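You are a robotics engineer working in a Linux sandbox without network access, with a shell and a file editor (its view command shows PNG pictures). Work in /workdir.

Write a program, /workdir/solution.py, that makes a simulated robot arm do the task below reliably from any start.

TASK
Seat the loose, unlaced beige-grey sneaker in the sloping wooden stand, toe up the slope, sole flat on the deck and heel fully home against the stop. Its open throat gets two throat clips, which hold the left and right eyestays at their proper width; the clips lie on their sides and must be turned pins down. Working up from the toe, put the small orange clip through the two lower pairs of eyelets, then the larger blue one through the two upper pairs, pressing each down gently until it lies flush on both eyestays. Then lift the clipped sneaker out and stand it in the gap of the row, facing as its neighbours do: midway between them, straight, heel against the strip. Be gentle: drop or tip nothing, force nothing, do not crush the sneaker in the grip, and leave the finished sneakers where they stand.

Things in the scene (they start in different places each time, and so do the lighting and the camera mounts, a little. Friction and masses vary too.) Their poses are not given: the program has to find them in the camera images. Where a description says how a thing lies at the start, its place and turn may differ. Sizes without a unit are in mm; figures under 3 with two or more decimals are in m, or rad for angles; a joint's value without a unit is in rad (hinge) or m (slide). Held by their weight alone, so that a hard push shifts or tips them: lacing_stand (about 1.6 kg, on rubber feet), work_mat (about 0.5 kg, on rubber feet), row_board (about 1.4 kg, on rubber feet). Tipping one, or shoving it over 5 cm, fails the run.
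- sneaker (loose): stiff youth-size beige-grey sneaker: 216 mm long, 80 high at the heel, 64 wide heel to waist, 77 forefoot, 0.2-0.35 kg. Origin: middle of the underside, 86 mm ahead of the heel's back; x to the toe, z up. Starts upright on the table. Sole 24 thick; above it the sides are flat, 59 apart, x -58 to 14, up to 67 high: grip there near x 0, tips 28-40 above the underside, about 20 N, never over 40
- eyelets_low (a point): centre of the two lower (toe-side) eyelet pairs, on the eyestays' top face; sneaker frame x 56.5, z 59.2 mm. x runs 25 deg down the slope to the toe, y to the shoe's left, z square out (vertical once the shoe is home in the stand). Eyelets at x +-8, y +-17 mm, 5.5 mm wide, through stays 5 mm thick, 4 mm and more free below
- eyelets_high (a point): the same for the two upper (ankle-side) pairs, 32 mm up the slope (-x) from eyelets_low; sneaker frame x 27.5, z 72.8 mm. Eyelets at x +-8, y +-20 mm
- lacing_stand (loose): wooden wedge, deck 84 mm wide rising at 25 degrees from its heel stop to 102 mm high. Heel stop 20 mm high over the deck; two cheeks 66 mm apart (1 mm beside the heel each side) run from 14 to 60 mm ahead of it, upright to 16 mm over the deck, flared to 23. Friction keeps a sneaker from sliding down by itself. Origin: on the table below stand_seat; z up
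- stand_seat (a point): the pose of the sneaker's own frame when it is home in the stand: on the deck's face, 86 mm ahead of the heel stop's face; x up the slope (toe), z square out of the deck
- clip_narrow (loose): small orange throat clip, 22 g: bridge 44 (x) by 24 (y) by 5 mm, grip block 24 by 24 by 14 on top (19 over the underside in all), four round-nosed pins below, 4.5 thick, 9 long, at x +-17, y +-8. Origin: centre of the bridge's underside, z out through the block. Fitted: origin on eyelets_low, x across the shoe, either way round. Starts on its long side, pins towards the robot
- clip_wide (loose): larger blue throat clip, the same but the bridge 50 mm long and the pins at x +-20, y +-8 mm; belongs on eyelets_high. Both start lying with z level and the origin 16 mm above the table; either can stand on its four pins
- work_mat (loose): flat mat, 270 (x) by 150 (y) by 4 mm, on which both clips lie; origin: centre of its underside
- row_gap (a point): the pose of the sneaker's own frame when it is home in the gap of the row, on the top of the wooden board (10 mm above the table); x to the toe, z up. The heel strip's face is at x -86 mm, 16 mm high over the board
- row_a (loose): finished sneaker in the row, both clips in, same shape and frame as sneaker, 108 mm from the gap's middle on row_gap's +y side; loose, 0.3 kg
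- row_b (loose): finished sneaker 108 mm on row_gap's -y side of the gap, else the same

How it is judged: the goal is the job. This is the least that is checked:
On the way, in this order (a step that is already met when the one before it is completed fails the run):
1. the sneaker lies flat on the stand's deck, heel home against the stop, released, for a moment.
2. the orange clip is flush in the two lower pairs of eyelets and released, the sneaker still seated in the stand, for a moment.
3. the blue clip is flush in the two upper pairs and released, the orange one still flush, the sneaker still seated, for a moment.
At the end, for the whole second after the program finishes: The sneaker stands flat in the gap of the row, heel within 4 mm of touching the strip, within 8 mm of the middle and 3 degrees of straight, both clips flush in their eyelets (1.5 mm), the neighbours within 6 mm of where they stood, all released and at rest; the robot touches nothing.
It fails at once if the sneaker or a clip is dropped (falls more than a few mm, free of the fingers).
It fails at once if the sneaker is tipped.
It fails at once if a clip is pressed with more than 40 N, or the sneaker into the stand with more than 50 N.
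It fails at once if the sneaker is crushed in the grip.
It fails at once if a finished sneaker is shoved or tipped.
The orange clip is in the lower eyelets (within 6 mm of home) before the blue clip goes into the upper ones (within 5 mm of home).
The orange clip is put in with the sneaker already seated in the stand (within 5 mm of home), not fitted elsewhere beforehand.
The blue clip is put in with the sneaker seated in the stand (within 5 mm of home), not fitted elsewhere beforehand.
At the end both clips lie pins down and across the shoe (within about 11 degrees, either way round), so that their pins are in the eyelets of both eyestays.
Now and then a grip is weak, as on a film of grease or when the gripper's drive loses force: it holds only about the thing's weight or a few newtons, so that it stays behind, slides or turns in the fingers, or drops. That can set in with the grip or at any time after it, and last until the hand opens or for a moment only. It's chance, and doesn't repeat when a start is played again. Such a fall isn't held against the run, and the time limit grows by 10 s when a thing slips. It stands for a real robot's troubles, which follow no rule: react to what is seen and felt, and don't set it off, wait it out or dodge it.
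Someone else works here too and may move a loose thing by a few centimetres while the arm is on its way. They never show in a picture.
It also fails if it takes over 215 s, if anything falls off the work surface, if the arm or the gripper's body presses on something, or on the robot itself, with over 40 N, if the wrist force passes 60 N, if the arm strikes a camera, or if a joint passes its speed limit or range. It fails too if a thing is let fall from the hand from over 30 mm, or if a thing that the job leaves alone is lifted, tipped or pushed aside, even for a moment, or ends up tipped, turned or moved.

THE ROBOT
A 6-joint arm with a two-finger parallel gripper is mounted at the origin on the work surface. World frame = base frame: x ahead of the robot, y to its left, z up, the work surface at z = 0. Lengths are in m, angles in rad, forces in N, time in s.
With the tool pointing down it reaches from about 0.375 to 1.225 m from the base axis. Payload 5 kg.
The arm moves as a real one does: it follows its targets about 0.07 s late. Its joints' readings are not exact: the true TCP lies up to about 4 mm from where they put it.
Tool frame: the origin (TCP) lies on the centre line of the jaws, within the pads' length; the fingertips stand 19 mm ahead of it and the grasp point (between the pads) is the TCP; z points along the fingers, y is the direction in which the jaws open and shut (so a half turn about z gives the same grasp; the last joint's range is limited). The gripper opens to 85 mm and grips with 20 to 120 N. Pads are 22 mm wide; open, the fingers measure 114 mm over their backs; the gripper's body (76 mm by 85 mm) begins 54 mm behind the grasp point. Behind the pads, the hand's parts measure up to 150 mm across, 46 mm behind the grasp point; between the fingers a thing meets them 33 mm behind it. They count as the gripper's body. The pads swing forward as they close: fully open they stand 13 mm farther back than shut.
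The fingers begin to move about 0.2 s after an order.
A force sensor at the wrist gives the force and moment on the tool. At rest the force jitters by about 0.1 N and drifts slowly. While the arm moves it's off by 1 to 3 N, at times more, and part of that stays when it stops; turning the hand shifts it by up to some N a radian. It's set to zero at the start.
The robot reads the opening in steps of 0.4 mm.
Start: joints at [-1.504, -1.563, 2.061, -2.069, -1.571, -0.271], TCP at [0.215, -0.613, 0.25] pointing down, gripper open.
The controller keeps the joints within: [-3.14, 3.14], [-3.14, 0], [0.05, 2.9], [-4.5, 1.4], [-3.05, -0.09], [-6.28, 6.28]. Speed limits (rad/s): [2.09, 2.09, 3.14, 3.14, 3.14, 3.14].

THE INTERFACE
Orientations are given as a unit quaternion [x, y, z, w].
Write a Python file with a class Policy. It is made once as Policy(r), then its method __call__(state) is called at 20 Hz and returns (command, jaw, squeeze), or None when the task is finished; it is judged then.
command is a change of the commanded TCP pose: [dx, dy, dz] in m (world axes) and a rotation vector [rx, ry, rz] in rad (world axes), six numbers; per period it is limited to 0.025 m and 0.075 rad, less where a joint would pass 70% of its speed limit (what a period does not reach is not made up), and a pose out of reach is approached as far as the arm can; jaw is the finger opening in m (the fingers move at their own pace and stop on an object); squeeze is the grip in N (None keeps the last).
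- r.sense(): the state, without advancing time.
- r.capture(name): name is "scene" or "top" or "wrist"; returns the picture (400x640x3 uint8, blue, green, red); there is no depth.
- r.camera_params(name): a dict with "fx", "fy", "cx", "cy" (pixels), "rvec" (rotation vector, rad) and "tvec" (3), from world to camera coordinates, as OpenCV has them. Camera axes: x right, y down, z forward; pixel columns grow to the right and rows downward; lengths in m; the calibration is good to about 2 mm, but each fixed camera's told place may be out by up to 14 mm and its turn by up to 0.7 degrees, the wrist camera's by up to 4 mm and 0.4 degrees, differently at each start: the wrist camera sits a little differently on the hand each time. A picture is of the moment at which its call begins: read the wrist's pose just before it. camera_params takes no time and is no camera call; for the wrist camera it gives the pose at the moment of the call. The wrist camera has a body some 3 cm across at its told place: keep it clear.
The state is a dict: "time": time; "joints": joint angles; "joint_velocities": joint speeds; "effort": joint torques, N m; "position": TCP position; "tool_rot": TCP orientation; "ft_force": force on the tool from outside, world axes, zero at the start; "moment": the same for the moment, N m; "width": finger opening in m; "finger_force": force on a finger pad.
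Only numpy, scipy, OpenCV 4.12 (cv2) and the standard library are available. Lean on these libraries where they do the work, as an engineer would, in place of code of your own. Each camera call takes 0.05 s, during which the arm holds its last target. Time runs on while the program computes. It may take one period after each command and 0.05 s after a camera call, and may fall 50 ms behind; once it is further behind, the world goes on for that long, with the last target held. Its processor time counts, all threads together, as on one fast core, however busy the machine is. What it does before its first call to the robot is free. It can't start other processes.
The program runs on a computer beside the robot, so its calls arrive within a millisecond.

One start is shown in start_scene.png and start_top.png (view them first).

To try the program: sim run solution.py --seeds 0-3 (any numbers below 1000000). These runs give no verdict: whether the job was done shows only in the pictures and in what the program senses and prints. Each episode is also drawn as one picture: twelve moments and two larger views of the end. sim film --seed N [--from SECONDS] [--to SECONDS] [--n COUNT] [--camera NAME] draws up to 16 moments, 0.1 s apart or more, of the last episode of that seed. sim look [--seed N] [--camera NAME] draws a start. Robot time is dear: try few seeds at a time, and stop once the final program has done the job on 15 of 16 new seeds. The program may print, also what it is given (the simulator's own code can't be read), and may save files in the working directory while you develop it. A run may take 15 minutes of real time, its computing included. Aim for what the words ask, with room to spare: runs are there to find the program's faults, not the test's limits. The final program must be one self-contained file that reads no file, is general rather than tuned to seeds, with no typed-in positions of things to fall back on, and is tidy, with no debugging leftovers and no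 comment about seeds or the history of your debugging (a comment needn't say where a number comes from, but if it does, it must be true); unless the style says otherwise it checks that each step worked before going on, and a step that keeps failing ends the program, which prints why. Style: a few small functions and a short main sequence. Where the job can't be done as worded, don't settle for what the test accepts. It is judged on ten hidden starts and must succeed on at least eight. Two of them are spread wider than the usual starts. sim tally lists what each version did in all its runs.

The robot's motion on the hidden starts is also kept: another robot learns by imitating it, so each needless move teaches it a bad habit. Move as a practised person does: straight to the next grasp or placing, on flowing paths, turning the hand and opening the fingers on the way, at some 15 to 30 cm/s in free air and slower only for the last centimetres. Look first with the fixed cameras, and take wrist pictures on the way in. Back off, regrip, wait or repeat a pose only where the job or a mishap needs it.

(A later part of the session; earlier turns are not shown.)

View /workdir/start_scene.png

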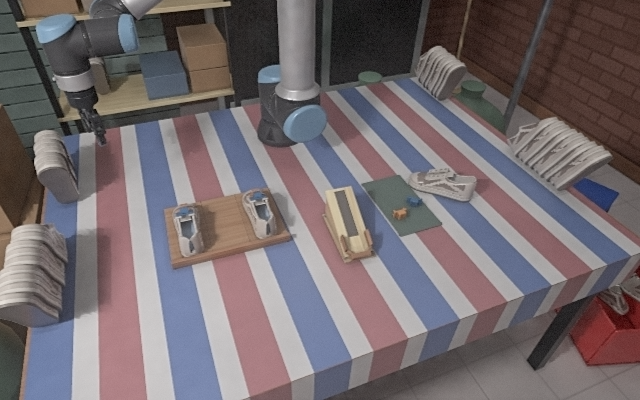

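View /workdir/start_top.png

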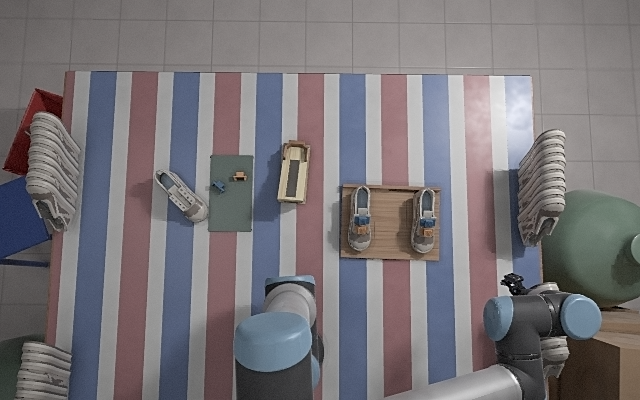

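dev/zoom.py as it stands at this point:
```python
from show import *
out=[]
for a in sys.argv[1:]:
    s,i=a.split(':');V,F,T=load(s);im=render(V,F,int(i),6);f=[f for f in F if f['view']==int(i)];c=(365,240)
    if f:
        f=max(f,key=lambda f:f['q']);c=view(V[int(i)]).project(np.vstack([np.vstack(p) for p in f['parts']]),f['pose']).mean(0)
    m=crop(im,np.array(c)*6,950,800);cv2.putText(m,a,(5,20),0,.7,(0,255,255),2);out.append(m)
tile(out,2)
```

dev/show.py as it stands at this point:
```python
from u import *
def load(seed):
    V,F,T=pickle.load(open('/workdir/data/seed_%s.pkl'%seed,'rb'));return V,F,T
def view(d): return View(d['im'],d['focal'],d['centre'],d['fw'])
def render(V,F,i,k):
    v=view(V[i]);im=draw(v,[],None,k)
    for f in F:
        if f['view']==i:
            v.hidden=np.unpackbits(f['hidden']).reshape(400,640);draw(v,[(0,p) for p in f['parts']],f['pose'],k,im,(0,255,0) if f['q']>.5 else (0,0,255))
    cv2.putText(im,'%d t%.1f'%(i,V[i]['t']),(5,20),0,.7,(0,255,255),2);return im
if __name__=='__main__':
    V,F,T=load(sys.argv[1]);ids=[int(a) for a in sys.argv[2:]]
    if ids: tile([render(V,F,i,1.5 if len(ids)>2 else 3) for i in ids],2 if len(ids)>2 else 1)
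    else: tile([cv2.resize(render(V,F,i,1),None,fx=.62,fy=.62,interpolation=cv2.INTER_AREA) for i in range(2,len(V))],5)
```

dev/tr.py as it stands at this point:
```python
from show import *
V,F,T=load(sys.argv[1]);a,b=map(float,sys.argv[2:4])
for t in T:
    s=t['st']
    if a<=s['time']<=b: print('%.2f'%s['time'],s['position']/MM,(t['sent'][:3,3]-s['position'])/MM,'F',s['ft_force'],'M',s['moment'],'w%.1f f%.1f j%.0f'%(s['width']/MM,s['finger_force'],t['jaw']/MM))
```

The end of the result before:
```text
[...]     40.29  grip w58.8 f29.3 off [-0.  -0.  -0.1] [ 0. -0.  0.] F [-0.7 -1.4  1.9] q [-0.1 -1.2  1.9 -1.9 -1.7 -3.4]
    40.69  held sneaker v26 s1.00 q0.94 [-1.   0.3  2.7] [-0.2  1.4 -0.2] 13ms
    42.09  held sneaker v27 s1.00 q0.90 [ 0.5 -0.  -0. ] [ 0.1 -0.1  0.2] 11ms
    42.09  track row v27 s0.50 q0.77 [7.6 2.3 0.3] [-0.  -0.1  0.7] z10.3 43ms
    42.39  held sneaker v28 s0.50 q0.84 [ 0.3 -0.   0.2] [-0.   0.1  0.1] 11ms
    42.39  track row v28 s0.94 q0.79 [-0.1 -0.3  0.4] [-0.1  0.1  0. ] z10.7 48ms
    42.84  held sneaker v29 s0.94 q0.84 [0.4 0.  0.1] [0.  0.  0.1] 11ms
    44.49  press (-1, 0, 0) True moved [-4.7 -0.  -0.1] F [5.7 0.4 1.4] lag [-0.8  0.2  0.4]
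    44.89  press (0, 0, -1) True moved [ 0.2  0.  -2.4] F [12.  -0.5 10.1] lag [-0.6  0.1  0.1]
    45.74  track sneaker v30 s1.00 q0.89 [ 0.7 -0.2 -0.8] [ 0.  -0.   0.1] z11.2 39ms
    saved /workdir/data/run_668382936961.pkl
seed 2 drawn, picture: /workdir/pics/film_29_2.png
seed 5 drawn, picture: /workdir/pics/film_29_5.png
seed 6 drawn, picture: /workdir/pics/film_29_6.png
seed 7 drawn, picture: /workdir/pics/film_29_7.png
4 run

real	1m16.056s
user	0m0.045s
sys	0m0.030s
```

```bash
cd /workdir; cp data/seed_2.pkl data/seed_2a.pkl; cp data/seed_5.pkl data/seed_5a.pkl; python3 dev/zoom.py 2:8 2:19 5:8 5:17; cp pics/z.png pics/z2.png; python3 dev/show.py 5
```

View /workdir/pics/z2.png

View /workdir/pics/z.png

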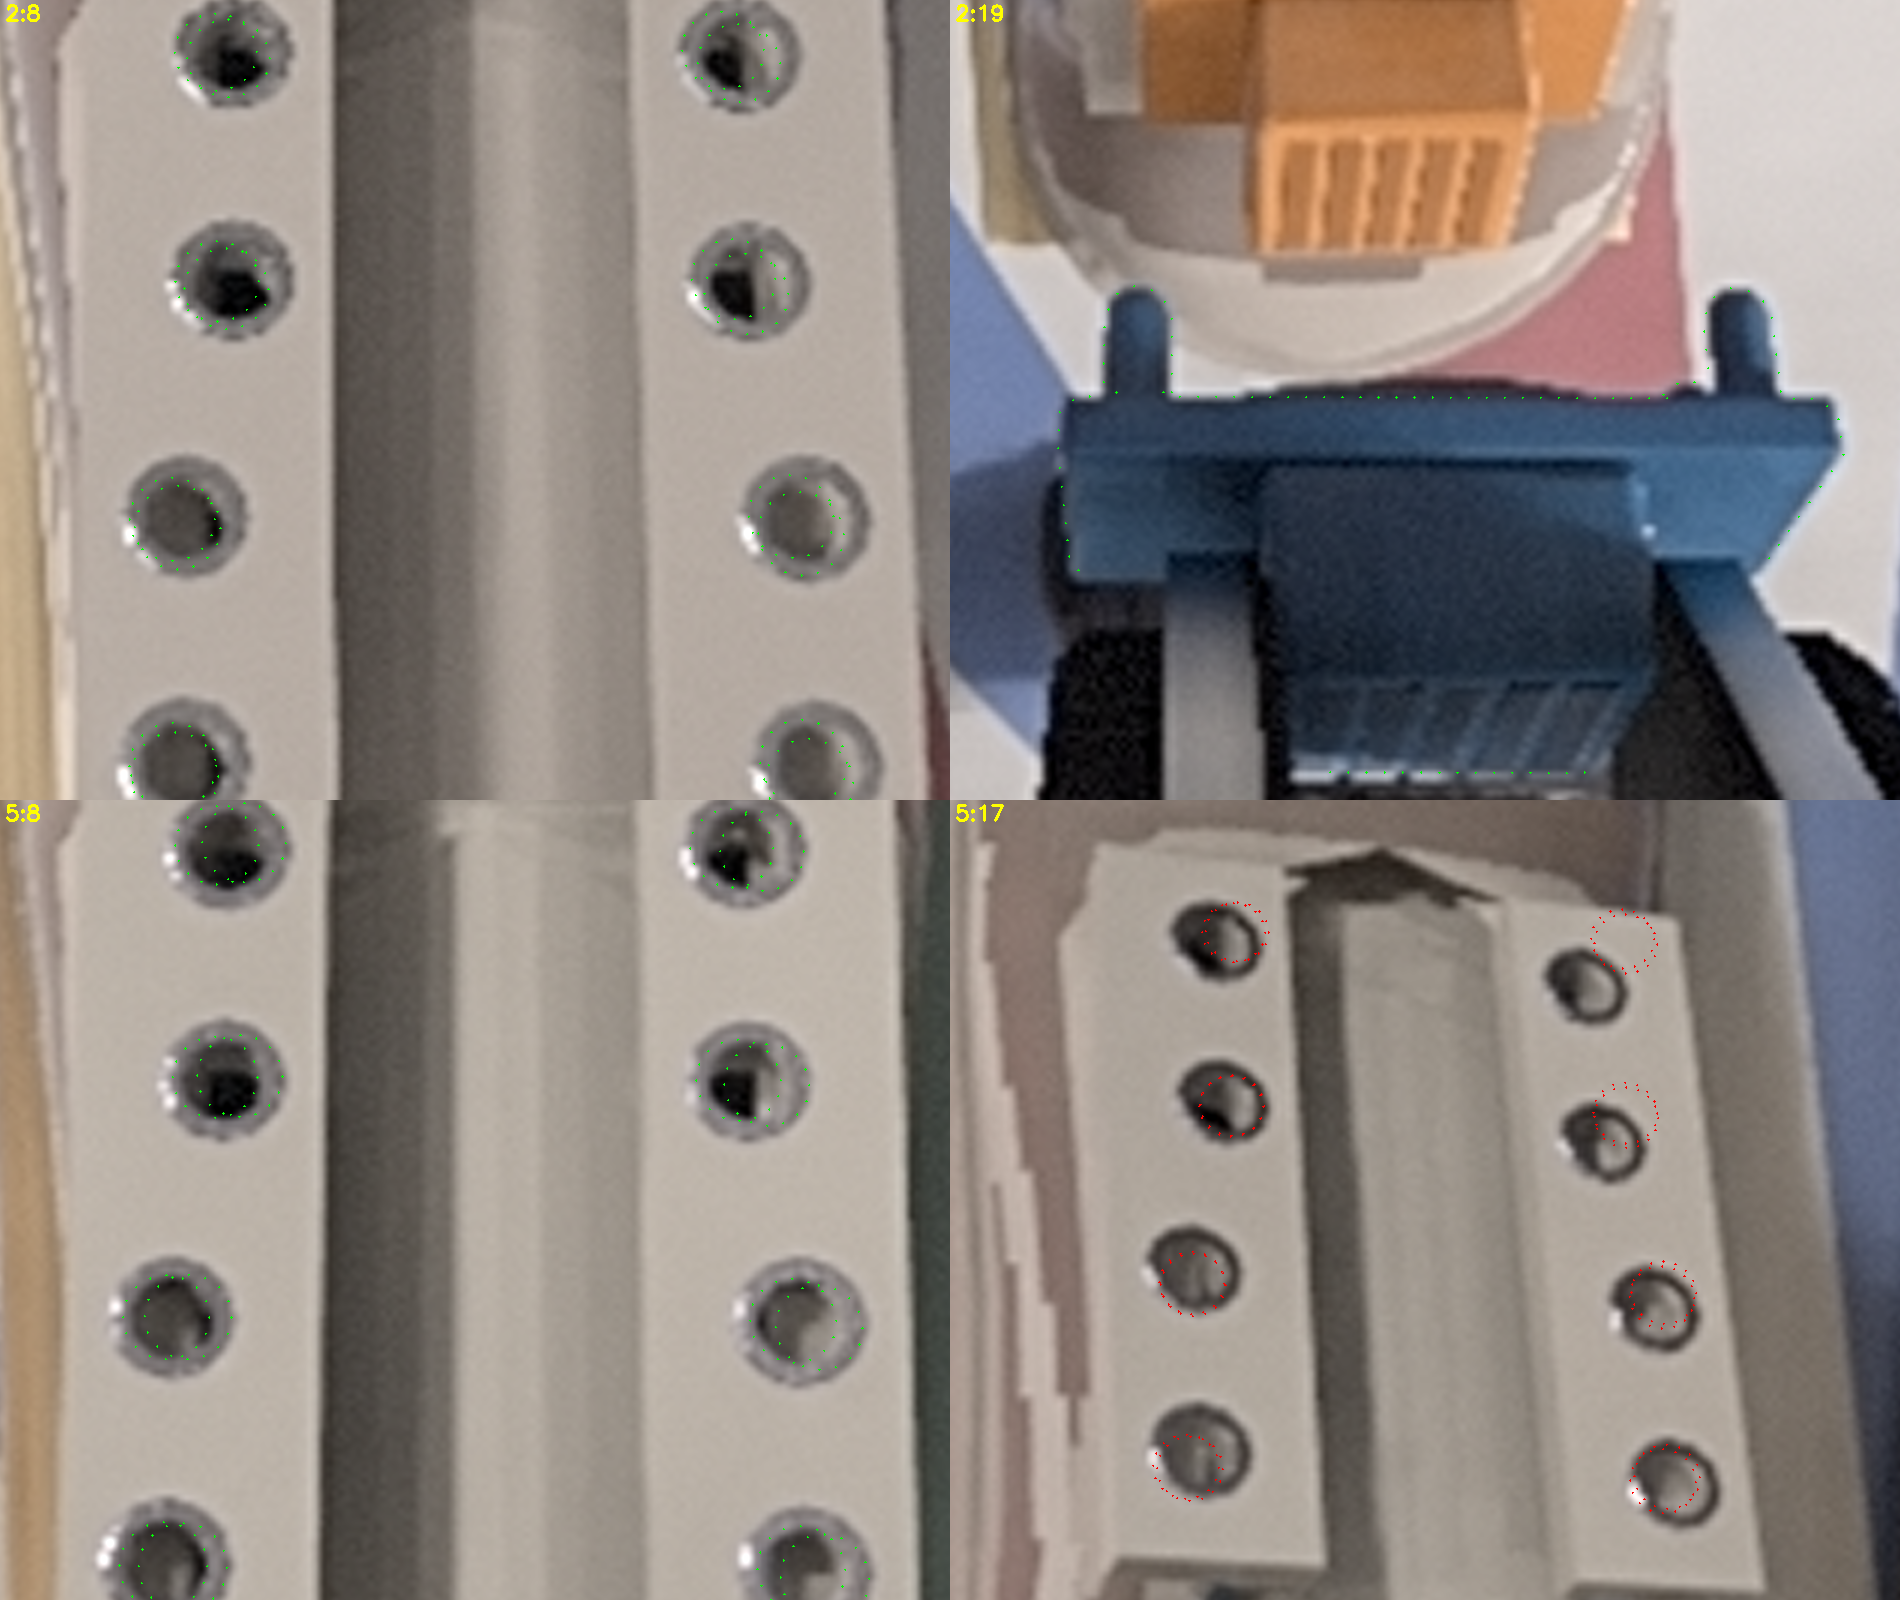

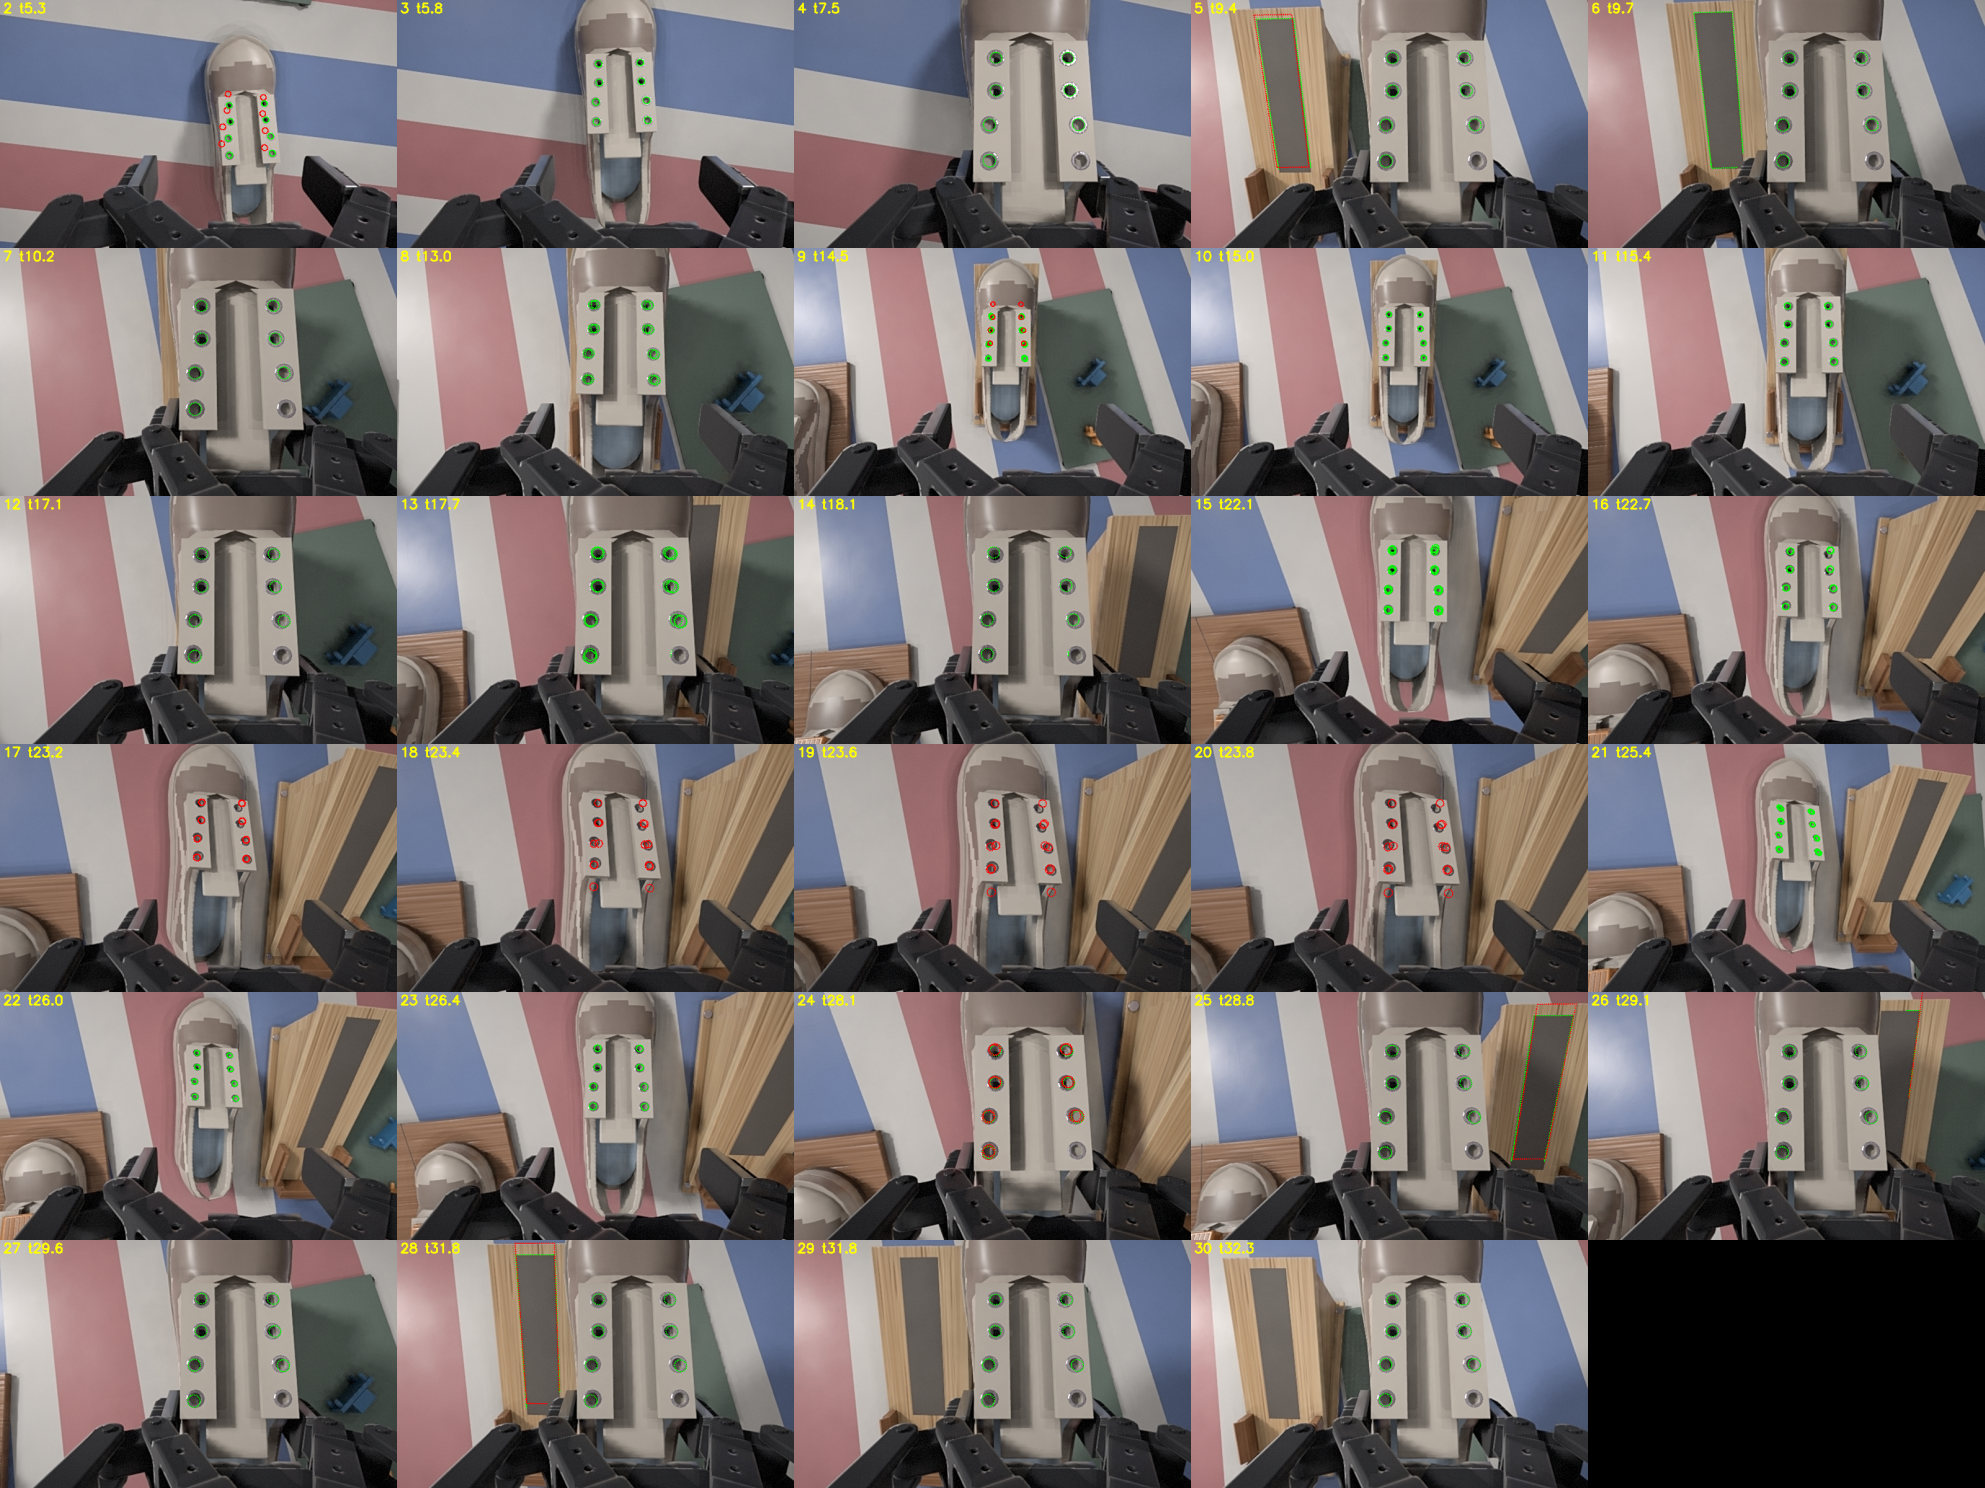

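```bash
cd /workdir; cat > dev/t12.py <<'E'
from show import *
o=[]
for s,i in ((1,3),(1,7),(3,4),(6,12),(1,13)):
    V,F,T=load(s);v=view(V[i]);f=max([f for f in F if f['view']==i and len(f['parts'][0])==4],key=lambda f:f['q'])
    P=f['pose']@CLIPS[0].home
    g=grid(np.arange(-32,32,.1),np.arange(-24,56,.1),(0,)).reshape(640,800,3)
    im=sample(v.image,v.project(g.reshape(-1,3),P).reshape(640,800,2)).astype('u1').copy()
    for x in range(-30,31,5): cv2.line(im,(0,(x+32)*10),(20,(x+32)*10),(0,255,0));cv2.putText(im,str(x),(22,(x+32)*10+4),0,.4,(0,255,0))
    for y in range(-20,56,5): cv2.line(im,((y+24)*10,310),((y+24)*10,330),(0,255,0));cv2.putText(im,str(y),((y+24)*10-8,345),0,.4,(0,255,0))
    for a,b in ((17,8),(20,24),(-17,-8),(-20,40)): cv2.circle(im,((b+24)*10,(a+32)*10),39,(0,0,255))
    o.append(im)
tile(o[:4],2)
E
python3 dev/t12.py; python3 dev/tr.py 2 28.6 32.3 | awk 'NR%2==0 || NR>60'
```

View /workdir/pics/z.png

```text
28.68 [478.38 -67.58 164.55] [ 0.01 -0.   -1.04] F [ 0.5   0.42 -0.56] M [-0.34 -1.5   0.  ] w22.9 f25.2 j12
28.78 [478.38 -67.57 163.67] [ 0.01 -0.01 -0.9 ] F [0.58 1.3  0.76] M [-0.12 -1.34 -0.15] w22.9 f25.3 j12
28.88 [478.39 -67.55 162.88] [ 0.01 -0.02 -0.9 ] F [0.18 1.8  0.18] M [-0.08 -1.44 -0.22] w22.9 f25.2 j12
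28.98 [478.38 -67.51 162.1 ] [ 0.02 -0.04 -0.94] F [0.32 1.7  0.15] M [-0.1 -1.5 -0.2] w22.9 f25.2 j12
29.08 [478.38 -67.5  161.28] [ 0.02 -0.05 -0.99] F [ 0.36  1.1  -0.12] M [-0.09 -1.5  -0.21] w22.9 f25.2 j12
29.18 [478.38 -67.5  160.42] [ 0.02 -0.05 -0.94] F [0.11 1.46 0.12] M [-0.09 -1.52 -0.21] w22.9 f25.2 j12
29.28 [478.38 -67.48 159.6 ] [ 0.02 -0.05 -0.93] F [ 0.12  1.6  -0.36] M [-0.07 -1.51 -0.22] w22.9 f25.2 j12
29.38 [478.38 -67.48 158.81] [ 0.02 -0.04 -0.97] F [ 0.21  1.25 -0.17] M [-0.08 -1.5  -0.22] w22.9 f25.2 j12
29.48 [478.39 -67.47 157.97] [ 0.02 -0.05 -0.96] F [0.36 1.36 0.04] M [-0.08 -1.5  -0.23] w22.9 f25.2 j12
29.58 [478.39 -67.45 157.13] [ 0.03 -0.05 -0.94] F [ 0.07  1.53 -0.06] M [-0.08 -1.51 -0.23] w22.9 f25.2 j12
29.68 [478.4  -67.44 156.31] [ 0.01 -0.04 -0.97] F [-0.14  1.7  -0.25] M [-0.08 -1.5  -0.23] w22.9 f25.2 j12
29.78 [478.39 -67.42 155.47] [ 0.03 -0.04 -0.74] F [0.37 2.31 2.26] M [ 0.11 -1.07 -0.32] w22.9 f25.2 j12
29.88 [478.47 -67.43 154.88] [-0.04 -0.01 -0.55] F [0.83 1.64 2.33] M [ 0.08 -1.14 -0.3 ] w22.9 f25.2 j12
29.98 [478.52 -67.42 154.49] [-0.08 -0.01 -0.6 ] F [1.03 1.41 2.2 ] M [ 0.06 -1.14 -0.29] w23.3 f25.2 j12
30.08 [478.54 -67.41 154.07] [-0.09  0.   -0.57] F [0.64 1.47 2.32] M [ 0.06 -1.15 -0.26] w23.3 f25.2 j12
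30.18 [478.54 -67.41 153.67] [-0.08  0.02 -0.55] F [0.83 1.84 2.36] M [ 0.04 -1.14 -0.25] w23.3 f25.2 j12
30.28 [478.56 -67.4  153.3 ] [-0.08  0.02 -0.55] F [0.88 1.56 2.46] M [ 0.01 -1.12 -0.23] w23.3 f25.2 j12
30.38 [478.58 -67.38 152.93] [-0.09  0.01 -0.56] F [0.84 1.32 2.19] M [-0.01 -1.11 -0.22] w23.3 f25.2 j12
30.48 [478.58 -67.37 152.55] [-0.08  0.01 -0.52] F [0.68 1.12 2.73] M [-0.01 -1.11 -0.2 ] w23.3 f25.2 j12
30.58 [478.59 -67.37 152.2 ] [-0.08  0.03 -0.56] F [1.17 1.36 2.47] M [-0.02 -1.11 -0.2 ] w23.3 f25.2 j12
30.68 [478.6  -67.36 151.81] [-0.09  0.01 -0.53] F [0.39 1.2  2.76] M [-0.02 -1.1  -0.18] w23.3 f25.2 j12
30.78 [478.6  -67.35 151.45] [-0.09  0.01 -0.35] F [0.69 1.23 3.83] M [ 0.09 -0.85 -0.21] w23.3 f25.7 j12
30.93 [478.65 -67.36 151.33] [-0.13  0.02 -0.23] F [0.45 1.6  5.82] M [ 0.26 -0.4  -0.23] w23.3 f25.2 j12
31.03 [478.65 -67.36 151.34] [-0.14  0.03 -0.25] F [0.34 1.57 5.74] M [ 0.26 -0.41 -0.23] w23.3 f25.2 j12
31.13 [478.64 -67.36 151.33] [-0.12  0.02 -0.23] F [0.59 1.48 5.78] M [ 0.24 -0.42 -0.22] w23.3 f25.2 j12
31.23 [478.64 -67.36 151.34] [-0.12  0.02 -0.15] F [0.51 1.7  5.59] M [ 0.25 -0.41 -0.23] w23.3 f25.2 j12
31.33 [478.62 -67.34 151.4 ] [-0.11  0.    1.19] F [0.82 1.16 2.17] M [ 0.04 -1.12 -0.22] w23.3 f24.8 j12
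31.43 [478.49 -67.29 152.38] [ 0.02 -0.05  4.48] F [ 1.03  0.92 -0.82] M [-0.18 -1.76 -0.18] w23.3 f23.0 j12
31.53 [478.43 -67.28 156.09] [ 0.08 -0.06  7.26] F [-0.08  0.66 -0.99] M [-0.24 -1.65 -0.12] w23.3 f22.9 j12
31.63 [478.44 -67.31 162.22] [0.17 0.29 7.54] F [ 0.18 -0.23 -0.71] M [-0.32 -1.51  0.01] w23.3 f22.8 j12
31.73 [478.67 -67.37 166.95] [0.36 1.8  4.72] F [-0.07 -0.26 -1.06] M [-0.36 -1.57  0.03] w23.3 f22.8 j12
31.78 [478.6  -66.97 168.9 ] [1.42 4.9  3.01] F [-0.44 -0.6  -0.31] M [-0.38 -1.47  0.06] w23.3 f22.8 j12
31.83 [479.   -65.79 170.88] [ 2.7   9.88 -0.72] F [ 0.17 -1.2  -0.06] M [-0.43 -1.37  0.12] w23.3 f22.8 j12
31.88 [479.97 -62.92 171.65] [ 3.98 15.88 -5.07] F [-0.67 -1.29  0.5 ] M [-0.46 -1.33  0.19] w23.3 f22.8 j12
31.93 [481.54 -57.63 170.61] [ 4.96 21.6  -8.9 ] F [-0.6  -1.57  0.25] M [-0.46 -1.33  0.2 ] w23.3 f22.8 j12
31.98 [483.63 -49.73 167.72] [  5.4   25.93 -11.51] F [-0.05 -0.85 -0.53] M [-0.45 -1.38  0.18] w23.3 f24.8 j12
32.03 [486.03 -39.52 163.31] [  5.25  28.35 -12.75] F [-0.88  0.31  0.05] M [-0.38 -1.44  0.12] w23.3 f24.9 j12
32.08 [488.46 -27.81 158.1 ] [  4.76  29.33 -13.17] F [-1.74 -2.79  3.25] M [-0.54 -0.56  0.37] w23.3 f25.9 j12
32.13 [490.8  -15.4  152.51] [  4.02  29.67 -13.21] F [-0.07 -0.94  0.08] M [-0.49 -1.43  0.22] w23.3 f24.9 j12
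32.18 [493.06  -2.95 147.44] [ 0.15 -0.04  0.99] F [ 9.51 -2.75 61.05] M [-0.77  9.73  0.96] w23.3 f77.2 j12
```

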